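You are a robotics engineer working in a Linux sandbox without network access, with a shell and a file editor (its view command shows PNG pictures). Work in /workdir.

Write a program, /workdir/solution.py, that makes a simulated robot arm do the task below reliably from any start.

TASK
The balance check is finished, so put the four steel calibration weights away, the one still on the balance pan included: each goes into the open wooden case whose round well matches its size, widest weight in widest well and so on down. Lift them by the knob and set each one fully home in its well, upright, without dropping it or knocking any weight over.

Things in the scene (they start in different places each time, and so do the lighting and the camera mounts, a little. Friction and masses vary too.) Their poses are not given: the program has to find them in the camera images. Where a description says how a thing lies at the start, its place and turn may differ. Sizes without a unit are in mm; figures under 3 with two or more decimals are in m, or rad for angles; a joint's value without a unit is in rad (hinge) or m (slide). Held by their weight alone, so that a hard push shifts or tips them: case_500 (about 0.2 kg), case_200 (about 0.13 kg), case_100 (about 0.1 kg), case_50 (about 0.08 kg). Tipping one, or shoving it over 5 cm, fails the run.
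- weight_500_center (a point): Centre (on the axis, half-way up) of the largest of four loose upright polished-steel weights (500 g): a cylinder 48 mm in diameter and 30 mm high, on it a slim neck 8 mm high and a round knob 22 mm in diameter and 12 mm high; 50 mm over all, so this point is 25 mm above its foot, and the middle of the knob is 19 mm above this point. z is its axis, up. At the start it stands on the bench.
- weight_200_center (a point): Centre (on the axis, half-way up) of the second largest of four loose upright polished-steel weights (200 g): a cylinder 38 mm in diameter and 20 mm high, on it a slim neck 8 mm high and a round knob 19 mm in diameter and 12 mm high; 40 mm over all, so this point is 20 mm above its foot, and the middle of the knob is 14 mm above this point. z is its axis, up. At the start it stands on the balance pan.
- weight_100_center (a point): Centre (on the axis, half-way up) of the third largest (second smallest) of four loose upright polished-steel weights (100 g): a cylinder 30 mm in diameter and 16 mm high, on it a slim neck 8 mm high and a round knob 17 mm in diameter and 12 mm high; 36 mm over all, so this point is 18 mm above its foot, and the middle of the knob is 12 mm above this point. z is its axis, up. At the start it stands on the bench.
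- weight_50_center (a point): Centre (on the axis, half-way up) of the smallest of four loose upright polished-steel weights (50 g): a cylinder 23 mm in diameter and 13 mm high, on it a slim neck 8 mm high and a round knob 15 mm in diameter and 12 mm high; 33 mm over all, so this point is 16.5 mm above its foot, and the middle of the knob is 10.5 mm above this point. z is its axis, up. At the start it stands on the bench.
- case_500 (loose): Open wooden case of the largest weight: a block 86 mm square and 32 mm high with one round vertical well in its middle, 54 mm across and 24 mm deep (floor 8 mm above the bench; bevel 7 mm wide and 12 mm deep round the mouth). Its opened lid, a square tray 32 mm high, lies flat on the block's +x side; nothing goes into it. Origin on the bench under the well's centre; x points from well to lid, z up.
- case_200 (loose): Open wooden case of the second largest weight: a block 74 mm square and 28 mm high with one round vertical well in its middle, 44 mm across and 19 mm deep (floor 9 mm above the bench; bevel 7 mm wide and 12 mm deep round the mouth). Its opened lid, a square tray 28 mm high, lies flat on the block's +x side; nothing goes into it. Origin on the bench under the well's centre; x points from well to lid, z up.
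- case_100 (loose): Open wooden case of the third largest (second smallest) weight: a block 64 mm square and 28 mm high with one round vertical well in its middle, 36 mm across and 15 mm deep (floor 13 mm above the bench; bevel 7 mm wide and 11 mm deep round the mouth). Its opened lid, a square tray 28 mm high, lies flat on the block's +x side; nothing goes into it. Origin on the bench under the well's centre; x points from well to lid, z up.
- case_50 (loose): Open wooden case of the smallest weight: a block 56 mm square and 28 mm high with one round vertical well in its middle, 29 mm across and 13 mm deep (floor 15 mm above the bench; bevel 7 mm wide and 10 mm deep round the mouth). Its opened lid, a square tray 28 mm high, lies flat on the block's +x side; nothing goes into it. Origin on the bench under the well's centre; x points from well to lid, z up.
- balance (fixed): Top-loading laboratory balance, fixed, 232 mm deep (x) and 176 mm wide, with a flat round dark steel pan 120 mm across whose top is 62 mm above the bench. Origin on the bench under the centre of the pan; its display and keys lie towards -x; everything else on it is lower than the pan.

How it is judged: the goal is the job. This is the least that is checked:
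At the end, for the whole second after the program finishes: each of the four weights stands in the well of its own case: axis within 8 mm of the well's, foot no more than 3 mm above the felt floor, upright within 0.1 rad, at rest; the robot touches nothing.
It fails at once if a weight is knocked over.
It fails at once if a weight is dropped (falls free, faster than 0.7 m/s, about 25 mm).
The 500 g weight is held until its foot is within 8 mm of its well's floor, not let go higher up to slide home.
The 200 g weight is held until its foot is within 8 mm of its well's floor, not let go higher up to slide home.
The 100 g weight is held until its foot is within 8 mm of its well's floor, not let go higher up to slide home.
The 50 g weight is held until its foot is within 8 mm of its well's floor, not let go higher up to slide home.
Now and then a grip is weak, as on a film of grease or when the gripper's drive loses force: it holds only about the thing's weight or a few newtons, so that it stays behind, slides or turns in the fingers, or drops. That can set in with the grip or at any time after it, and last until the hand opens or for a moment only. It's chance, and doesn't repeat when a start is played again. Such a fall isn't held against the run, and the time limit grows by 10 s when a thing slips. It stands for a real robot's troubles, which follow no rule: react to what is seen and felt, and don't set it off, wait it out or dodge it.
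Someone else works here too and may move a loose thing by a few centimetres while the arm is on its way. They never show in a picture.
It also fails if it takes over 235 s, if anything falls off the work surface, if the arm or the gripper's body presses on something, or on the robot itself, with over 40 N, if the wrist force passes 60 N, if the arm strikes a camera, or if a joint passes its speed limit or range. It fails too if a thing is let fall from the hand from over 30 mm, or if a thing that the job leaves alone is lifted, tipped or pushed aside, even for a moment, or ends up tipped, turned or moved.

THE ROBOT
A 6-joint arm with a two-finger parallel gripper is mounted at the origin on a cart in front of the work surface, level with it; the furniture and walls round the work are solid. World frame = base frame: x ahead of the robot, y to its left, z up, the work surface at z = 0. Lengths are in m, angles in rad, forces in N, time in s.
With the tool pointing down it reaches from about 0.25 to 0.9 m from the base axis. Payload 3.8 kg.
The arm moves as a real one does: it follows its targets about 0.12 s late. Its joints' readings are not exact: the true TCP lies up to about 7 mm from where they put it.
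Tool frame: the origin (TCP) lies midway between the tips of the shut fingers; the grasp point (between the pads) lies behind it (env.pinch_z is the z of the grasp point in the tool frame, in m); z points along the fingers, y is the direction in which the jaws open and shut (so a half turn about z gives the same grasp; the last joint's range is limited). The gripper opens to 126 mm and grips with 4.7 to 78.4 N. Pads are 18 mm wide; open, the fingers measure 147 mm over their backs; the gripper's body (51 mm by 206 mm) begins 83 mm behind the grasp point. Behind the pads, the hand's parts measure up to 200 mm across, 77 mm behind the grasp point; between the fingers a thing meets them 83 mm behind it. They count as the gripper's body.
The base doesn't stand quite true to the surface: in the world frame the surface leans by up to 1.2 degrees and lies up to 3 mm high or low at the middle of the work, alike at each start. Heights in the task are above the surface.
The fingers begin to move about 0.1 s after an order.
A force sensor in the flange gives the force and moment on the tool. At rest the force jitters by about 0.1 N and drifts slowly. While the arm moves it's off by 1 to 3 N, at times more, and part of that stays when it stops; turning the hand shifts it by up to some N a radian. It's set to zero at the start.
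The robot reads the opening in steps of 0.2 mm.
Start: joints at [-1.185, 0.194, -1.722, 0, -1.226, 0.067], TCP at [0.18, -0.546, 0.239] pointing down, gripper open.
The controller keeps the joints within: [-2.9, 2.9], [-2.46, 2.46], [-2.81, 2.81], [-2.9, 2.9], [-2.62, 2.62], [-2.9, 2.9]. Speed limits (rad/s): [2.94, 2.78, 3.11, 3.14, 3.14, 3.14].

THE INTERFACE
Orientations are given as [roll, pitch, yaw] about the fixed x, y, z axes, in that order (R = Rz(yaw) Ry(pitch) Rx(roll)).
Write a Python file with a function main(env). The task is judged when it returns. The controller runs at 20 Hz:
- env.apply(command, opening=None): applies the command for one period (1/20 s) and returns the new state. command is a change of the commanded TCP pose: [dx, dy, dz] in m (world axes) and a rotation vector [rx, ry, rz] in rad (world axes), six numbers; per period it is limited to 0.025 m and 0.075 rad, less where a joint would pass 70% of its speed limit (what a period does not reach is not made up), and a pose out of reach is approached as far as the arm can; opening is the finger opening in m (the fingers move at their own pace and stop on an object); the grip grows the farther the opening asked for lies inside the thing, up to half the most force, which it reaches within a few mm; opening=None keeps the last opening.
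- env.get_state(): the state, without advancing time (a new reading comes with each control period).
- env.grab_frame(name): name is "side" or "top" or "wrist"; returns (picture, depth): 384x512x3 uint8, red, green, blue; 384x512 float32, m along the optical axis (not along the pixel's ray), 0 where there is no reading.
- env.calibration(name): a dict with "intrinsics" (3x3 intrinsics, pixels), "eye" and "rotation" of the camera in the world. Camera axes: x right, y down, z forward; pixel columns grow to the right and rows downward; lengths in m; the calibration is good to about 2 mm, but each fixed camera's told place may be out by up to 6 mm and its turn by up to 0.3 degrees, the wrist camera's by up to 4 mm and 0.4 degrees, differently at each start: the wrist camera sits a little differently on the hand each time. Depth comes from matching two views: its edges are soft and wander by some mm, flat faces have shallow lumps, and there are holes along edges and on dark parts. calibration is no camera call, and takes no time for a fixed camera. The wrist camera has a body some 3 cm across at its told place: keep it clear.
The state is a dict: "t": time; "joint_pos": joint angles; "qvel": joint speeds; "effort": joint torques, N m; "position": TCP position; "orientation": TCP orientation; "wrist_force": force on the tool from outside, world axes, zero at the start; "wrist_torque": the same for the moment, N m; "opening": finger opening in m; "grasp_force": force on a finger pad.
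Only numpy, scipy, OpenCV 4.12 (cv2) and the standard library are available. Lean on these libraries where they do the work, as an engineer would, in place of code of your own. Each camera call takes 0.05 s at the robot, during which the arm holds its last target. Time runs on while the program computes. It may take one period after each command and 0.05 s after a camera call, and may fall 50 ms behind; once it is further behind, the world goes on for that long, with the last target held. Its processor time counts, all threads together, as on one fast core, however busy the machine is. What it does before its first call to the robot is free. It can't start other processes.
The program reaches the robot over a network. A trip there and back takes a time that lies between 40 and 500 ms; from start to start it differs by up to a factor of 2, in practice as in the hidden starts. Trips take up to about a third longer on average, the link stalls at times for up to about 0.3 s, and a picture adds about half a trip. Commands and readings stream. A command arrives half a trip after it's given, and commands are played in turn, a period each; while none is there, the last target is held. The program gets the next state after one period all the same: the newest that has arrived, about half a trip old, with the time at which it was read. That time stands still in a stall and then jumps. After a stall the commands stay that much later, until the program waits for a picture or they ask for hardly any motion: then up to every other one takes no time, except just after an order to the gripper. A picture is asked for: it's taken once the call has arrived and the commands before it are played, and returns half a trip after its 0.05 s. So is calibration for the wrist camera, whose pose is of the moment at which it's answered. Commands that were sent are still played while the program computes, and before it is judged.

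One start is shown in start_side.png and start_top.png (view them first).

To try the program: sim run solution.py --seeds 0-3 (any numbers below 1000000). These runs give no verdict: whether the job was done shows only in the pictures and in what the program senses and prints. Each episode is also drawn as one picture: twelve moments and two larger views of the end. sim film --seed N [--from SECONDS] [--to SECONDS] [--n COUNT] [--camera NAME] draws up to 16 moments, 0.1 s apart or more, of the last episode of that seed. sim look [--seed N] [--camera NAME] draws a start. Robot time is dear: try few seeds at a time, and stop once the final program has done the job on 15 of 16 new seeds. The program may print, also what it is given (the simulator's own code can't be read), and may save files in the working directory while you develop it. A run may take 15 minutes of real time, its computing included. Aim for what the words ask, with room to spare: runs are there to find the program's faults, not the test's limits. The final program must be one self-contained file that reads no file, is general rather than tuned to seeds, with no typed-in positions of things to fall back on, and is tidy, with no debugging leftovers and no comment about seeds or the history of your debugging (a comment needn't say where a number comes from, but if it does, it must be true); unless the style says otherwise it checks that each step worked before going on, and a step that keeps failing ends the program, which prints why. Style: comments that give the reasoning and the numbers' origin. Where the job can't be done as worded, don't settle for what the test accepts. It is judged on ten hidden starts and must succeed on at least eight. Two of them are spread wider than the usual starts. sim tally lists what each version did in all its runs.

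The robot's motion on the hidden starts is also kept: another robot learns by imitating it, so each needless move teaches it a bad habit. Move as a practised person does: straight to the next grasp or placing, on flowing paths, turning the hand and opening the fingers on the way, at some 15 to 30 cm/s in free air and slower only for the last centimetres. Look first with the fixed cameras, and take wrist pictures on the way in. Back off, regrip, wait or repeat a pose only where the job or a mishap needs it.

View /workdir/start_side.png

View /workdir/start_top.png

```bash
cd /workdir; ls -la; sim --help; sim run --help; sim look --help; sim film --help; nproc; python3 -V
```

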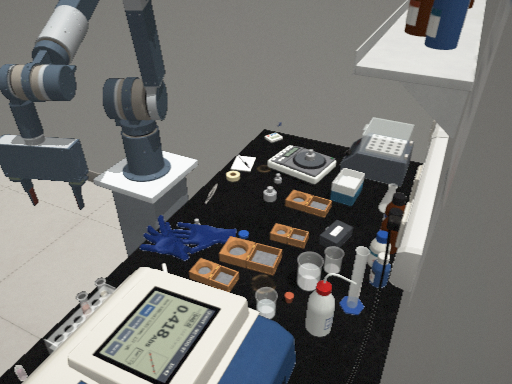

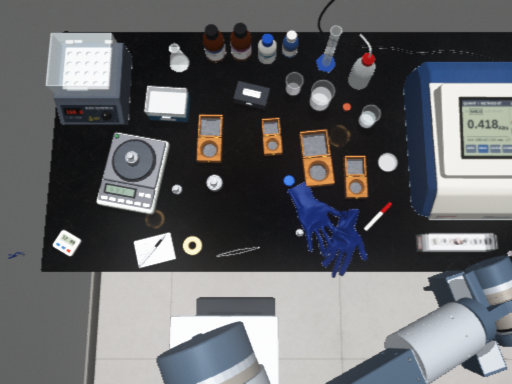

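```text
total 584
drwxr-xr-x  3 agent agent   4096 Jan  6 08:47 .
drwxr-xr-x 23 root  root    4096 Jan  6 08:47 ..
drwxr-xr-x  2 agent agent   4096 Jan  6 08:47 pics
-rw-r--r--  1 agent agent 322983 Jan  1  1970 start_side.png
-rw-r--r--  1 agent agent 259901 Jan  1  1970 start_top.png
usage: sim [-h] {run,look,film,tally} ...

positional arguments:
  {run,look,film,tally}

options:
  -h, --help            show this help message and exit
usage: sim run [-h] [--seeds SEEDS] [--film] program

positional arguments:
  program

options:
  -h, --help     show this help message and exit
  --seeds SEEDS
  --film
usage: sim look [-h] [--seed SEED] [--camera CAMERA]

options:
  -h, --help       show this help message and exit
  --seed SEED
  --camera CAMERA
usage: sim film [-h] [--seed SEED] [--from START] [--to STOP] [--n N]
                [--camera CAMERA]

options:
  -h, --help       show this help message and exit
  --seed SEED
  --from START
  --to STOP
  --n N
  --camera CAMERA
4
Python 3.13.15
```

```bash
cd /workdir; mkdir -p data; cat > cap.py <<'E'
import numpy as np, time, os, pickle
def main(env):
    d={}
    s=env.get_state(); print(s, env.pinch_z, [a for a in dir(env) if not a.startswith('_')])
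    for n in ['top','side','wrist']:
        d[n]=(env.grab_frame(n),env.calibration(n)); print(n,d[n][1],env.get_state()['t'])
    d['top2']=(env.grab_frame('top'),d['top'][1])
    d['s']=s
    pickle.dump(d,open('data/c_%d.pkl'%(time.time()*1000%1e9),'wb'))
E
sim run cap.py --seeds 0-1; ls data pics; python3 -c "import cv2,scipy,matplotlib"
```

```text
seed 0: ran (3.46 s)
  peaks (forces smoothed over 0.04 s; joint_speed as a share of its limit): {'wrist_N': 0.03, 'joint_speed': 0.0}
  printed:
    {'t': 0.0, 'joint_pos': array([-1.18481518e+00,  1.94213846e-01, -1.72380231e+00,  7.69476928e-05,
           -1.22569506e+00,  6.71736721e-02]), 'qvel': array([ 7.97784807e-04, -5.19926199e-04, -1.58053862e-03, -6.04940133e-04,
           -1.02739778e-03, -6.12910432e-05]), 'effort': array([ 2.94064252e-01, -5.11843978e+01,  2.33475028e+01, -8.77010567e-01,
           -4.69979758e-02,  1.05396602e-02]), 'position': array([ 0.17993139, -0.54530108,  0.23742042]), 'orientation': array([ 3.14152264e+00,  2.11864140e-03, -1.25201503e+00]), 'wrist_force': array([0., 0., 0.]), 'wrist_torque': array([-3.85822210e-05, -5.42864176e-04,  3.28384186e-04]), 'grasp_force': 0.0, 'opening': 0.126212} -0.0115 ['PlanningError', 'apply', 'calibration', 'get_state', 'grab_frame', 'pinch_z']
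    top {'intrinsics': array([[446.92030292,   0.        , 257.80331038],
           [  0.        , 446.92030292, 187.4707681 ],
           [  0.        ,   0.        ,   1.        ]]), 'eye': array([ 0.2985302 , -0.05704755,  1.36964338]), 'rotation': array([-2.95860713, -0.00621929, -1.56818589])} 0.3333
    side {'intrinsics': array([[405.48294284,   0.        , 251.13035463],
           [  0.        , 405.48294284, 192.58287458],
           [  0.        ,   0.        ,   1.        ]]), 'eye': array([ 1.02465   , -1.08812187,  0.8596291 ]), 'rotation': array([-2.17828433,  0.0254768 ,  0.45384406])} 0.8
    wrist {'intrinsics': array([[400.08958801,   0.        , 260.56589947],
           [  0.        , 400.08958801, 192.73517534],
           [  0.        ,   0.        ,   1.        ]]), 'eye': array([ 0.21699371, -0.62083282,  0.41622705]), 'rotation': array([ 2.85926185e+00,  1.76668634e-03, -2.82241237e+00])} 1.5583
seed 1: ran (4.87 s)
  peaks (forces smoothed over 0.04 s; joint_speed as a share of its limit): {'wrist_N': 0.03, 'joint_speed': 0.0}
  printed:
    {'t': 0.0, 'joint_pos': array([-1.18480301e+00,  1.94224996e-01, -1.72381928e+00,  6.48375707e-05,
           -1.22569162e+00,  6.72058523e-02]), 'qvel': array([-2.74748713e-04,  2.36135133e-04, -1.35178571e-03, -2.39896440e-05,
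            1.95712822e-03,  1.29199996e-03]), 'effort': array([ 2.99752350e-01, -5.12187937e+01,  2.33604851e+01, -8.73115192e-01,
           -1.80126937e-02,  2.44739450e-02]), 'position': array([ 0.17993124, -0.54529272,  0.23740643]), 'orientation': array([ 3.14150955e+00,  2.14249816e-03, -1.25203095e+00]), 'wrist_force': array([0., 0., 0.]), 'wrist_torque': array([0.0062921 , 0.00419449, 0.00237093]), 'grasp_force': 0.0, 'opening': 0.126212} -0.0115 ['PlanningError', 'apply', 'calibration', 'get_state', 'grab_frame', 'pinch_z']
    top {'intrinsics': array([[446.92030292,   0.        , 257.80331038],
           [  0.        , 446.92030292, 187.4707681 ],
           [  0.        ,   0.        ,   1.        ]]), 'eye': array([ 0.29827558, -0.06775537,  1.36520258]), 'rotation': array([-2.98294739, -0.00754734, -1.58982149])} 0.5333
    side {'intrinsics': array([[405.48294284,   0.        , 251.13035463],
           [  0.        , 405.48294284, 192.58287458],
           [  0.        ,   0.        ,   1.        ]]), 'eye': array([ 1.04239225, -1.08304098,  0.88269009]), 'rotation': array([-2.20499977,  0.01769239,  0.47604551])} 1.3
    wrist {'intrinsics': array([[400.08958801,   0.        , 260.56589947],
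           [  0.        , 400.08958801, 192.73517534],
           [  0.        ,   0.        ,   1.        ]]), 'eye': array([ 0.21699445, -0.62083271,  0.41622939]), 'rotation': array([ 2.85926157e+00,  1.76667140e-03, -2.82241255e+00])} 2.55
2 run
data:
c_225310912.pkl
c_225311387.pkl

pics:
Traceback (most recent call last):
  File "<string>", line 1, in <module>
    import cv2,scipy,matplotlib
ModuleNotFoundError: No module named 'matplotlib'
```

```bash
cd /workdir; rm data/*; sed -i "s/; print(s, env.pinch_z.*//; s/; print(n,d.*//" cap.py; sim run cap.py --seeds 0-11 | grep seed; ls -tr data pics; sim look --seed 1 --camera top
cat > view.py <<'E'
import pickle,glob,numpy as np,cv2,sys
from scipy.spatial.transform import Rotation as Ro
F=sorted(glob.glob('data/c_*.pkl'))
ims=[]
for f in F:
    d=pickle.load(open(f,'rb'))
    ims.append(d['top'][0][0][:300,:,::-1])
cv2.imwrite('a.png',np.vstack([np.hstack(ims[i:i+3]) for i in range(0,12,3)]))
E
python3 view.py
```

View /workdir/a.png

```text
seed 0: ran (3.46 s)
seed 1: ran (4.87 s)
seed 2: ran (4.99 s)
seed 3: ran (3.46 s)
seed 4: ran (3.73 s)
seed 5: ran (4.7 s)
seed 6: ran (3.78 s)
seed 7: ran (3.39 s)
seed 8: ran (3.56 s)
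seed 9: ran (3.43 s)
seed 10: ran (3.69 s)
seed 11: ran (4.3 s)
pics:

data:
c_225325414.pkl
c_225325875.pkl
c_225328310.pkl
c_225329377.pkl
c_225332662.pkl
c_225333498.pkl
c_225335895.pkl
c_225336903.pkl
c_225340191.pkl
c_225340830.pkl
c_225341597.pkl
c_225343465.pkl
picture: /workdir/pics/look_1.png
```

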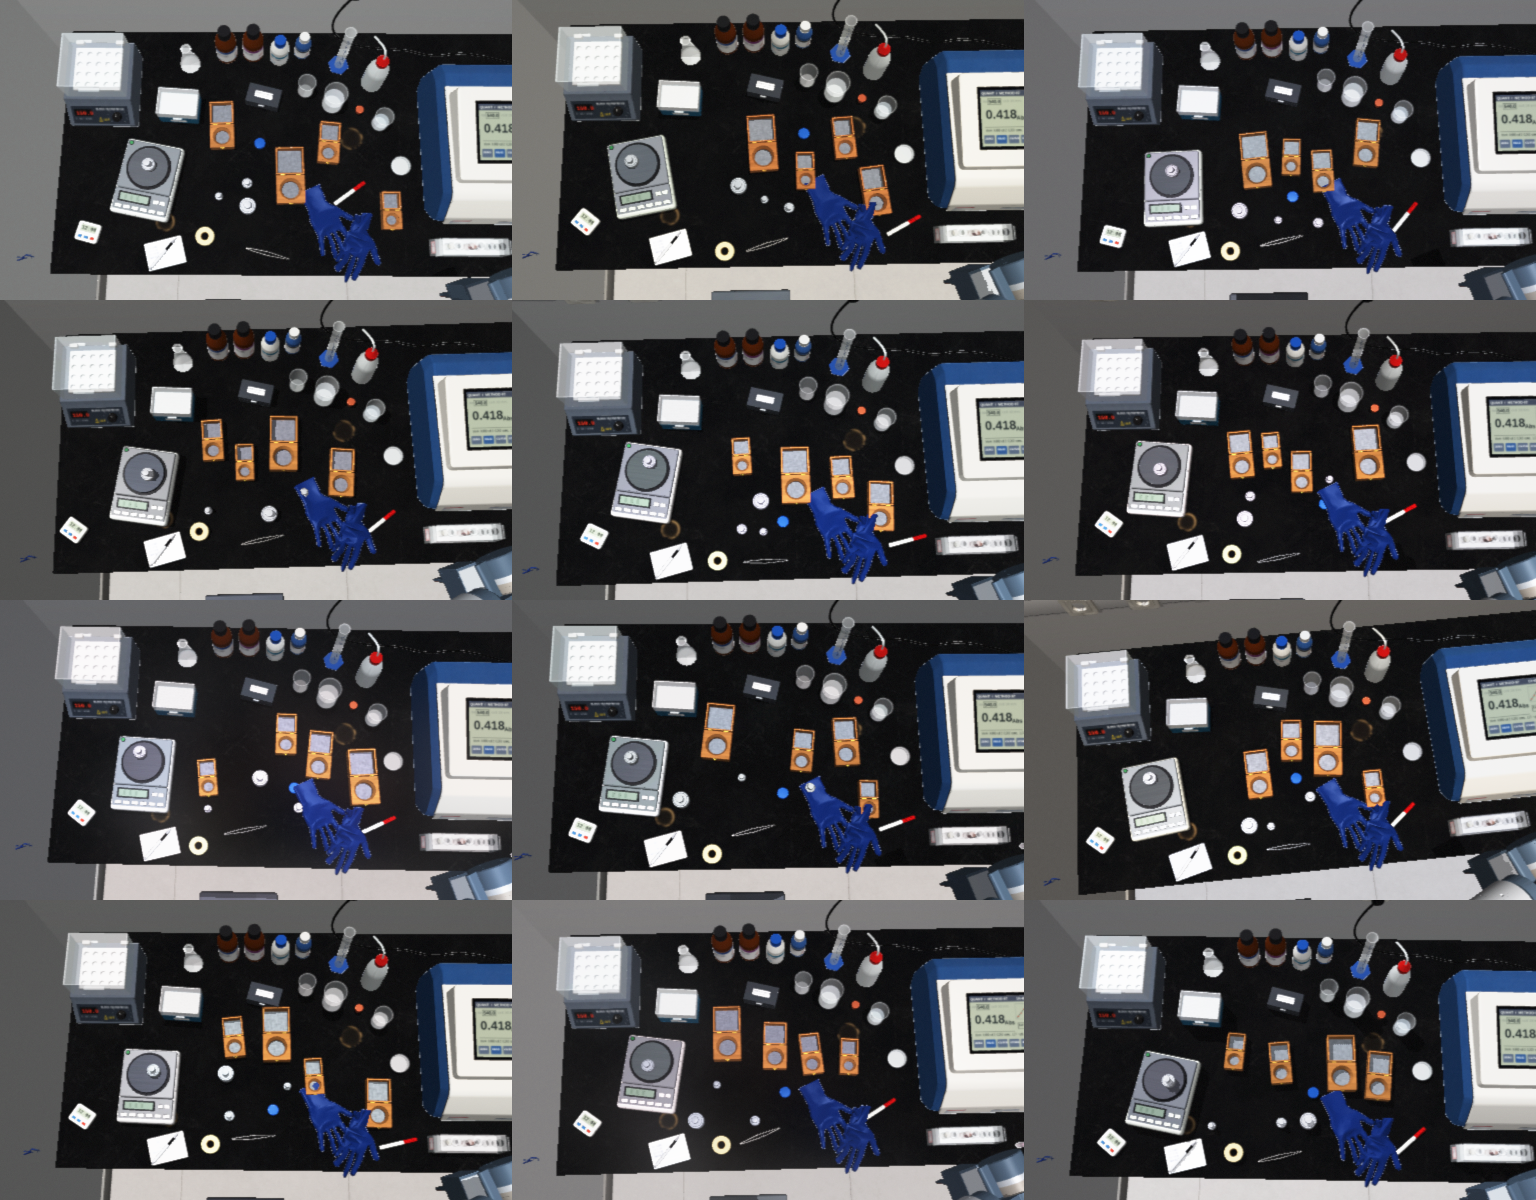

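```bash
cd /workdir; cat > view.py <<'E'
import pickle,glob,numpy as np,cv2,sys
from scipy.spatial.transform import Rotation as Ro
F=sorted(glob.glob('data/c_*.pkl'))
def cloud(fr,c):
    rgb,D=fr;K=c['intrinsics'];v,u=np.mgrid[:384,:512]
    P=np.stack([(u-K[0,2])/K[0,0]*D,(v-K[1,2])/K[1,1]*D,D],-1)
    return P@Ro.from_euler('xyz',c['rotation']).as_matrix().T+c['eye']
if __name__=='__main__':
  rows=[]
  for i in (0,3,7):
    d=pickle.load(open(F[i],'rb'))
    P=cloud(*d['top']);D=d['top'][0][1]
    h=cv2.applyColorMap(np.clip((P[...,2]+.015)/.13*255,0,255).astype('u1'),cv2.COLORMAP_TURBO);h[D==0]=0
    rows.append(cv2.resize(np.hstack([d['top'][0][0][100:260,90:420,::-1],h[100:260,90:420]]),None,fx=3,fy=3,interpolation=0))
    print(P[100,90],P[260,420],P[240,240])
  cv2.imwrite('a.png',np.vstack(rows))
  rows=[]
  for i in (0,3):
   d=pickle.load(open(F[i],'rb'));r=[]
   P=cloud(*d['side']);D=d['side'][0][1]
   h=cv2.applyColorMap(np.clip((P[...,2]+.015)/.13*255,0,255).astype('u1'),cv2.COLORMAP_TURBO);h[D==0]=0
   rows.append(np.hstack([d['side'][0][0][...,::-1],h,d['wrist'][0][0][...,::-1]]))
  cv2.imwrite('b.png',np.vstack(rows))
E
python3 view.py
```

View /workdir/a.png

View /workdir/b.png

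```text
[0.79747056 0.43800413 0.10040998] [ 0.33009908 -0.55608471  0.00352654] [ 0.38919777 -0.01088329 -0.00452907]
[0.79752945 0.42116315 0.11744171] [ 0.29455641 -0.57148619 -0.00793471] [ 0.37151782 -0.01688254  0.0060615 ]
[0.77636251 0.38914675 0.10042995] [ 0.29957322 -0.58827606  0.00800699] [ 0.36717398 -0.04519492  0.0098047 ]
```

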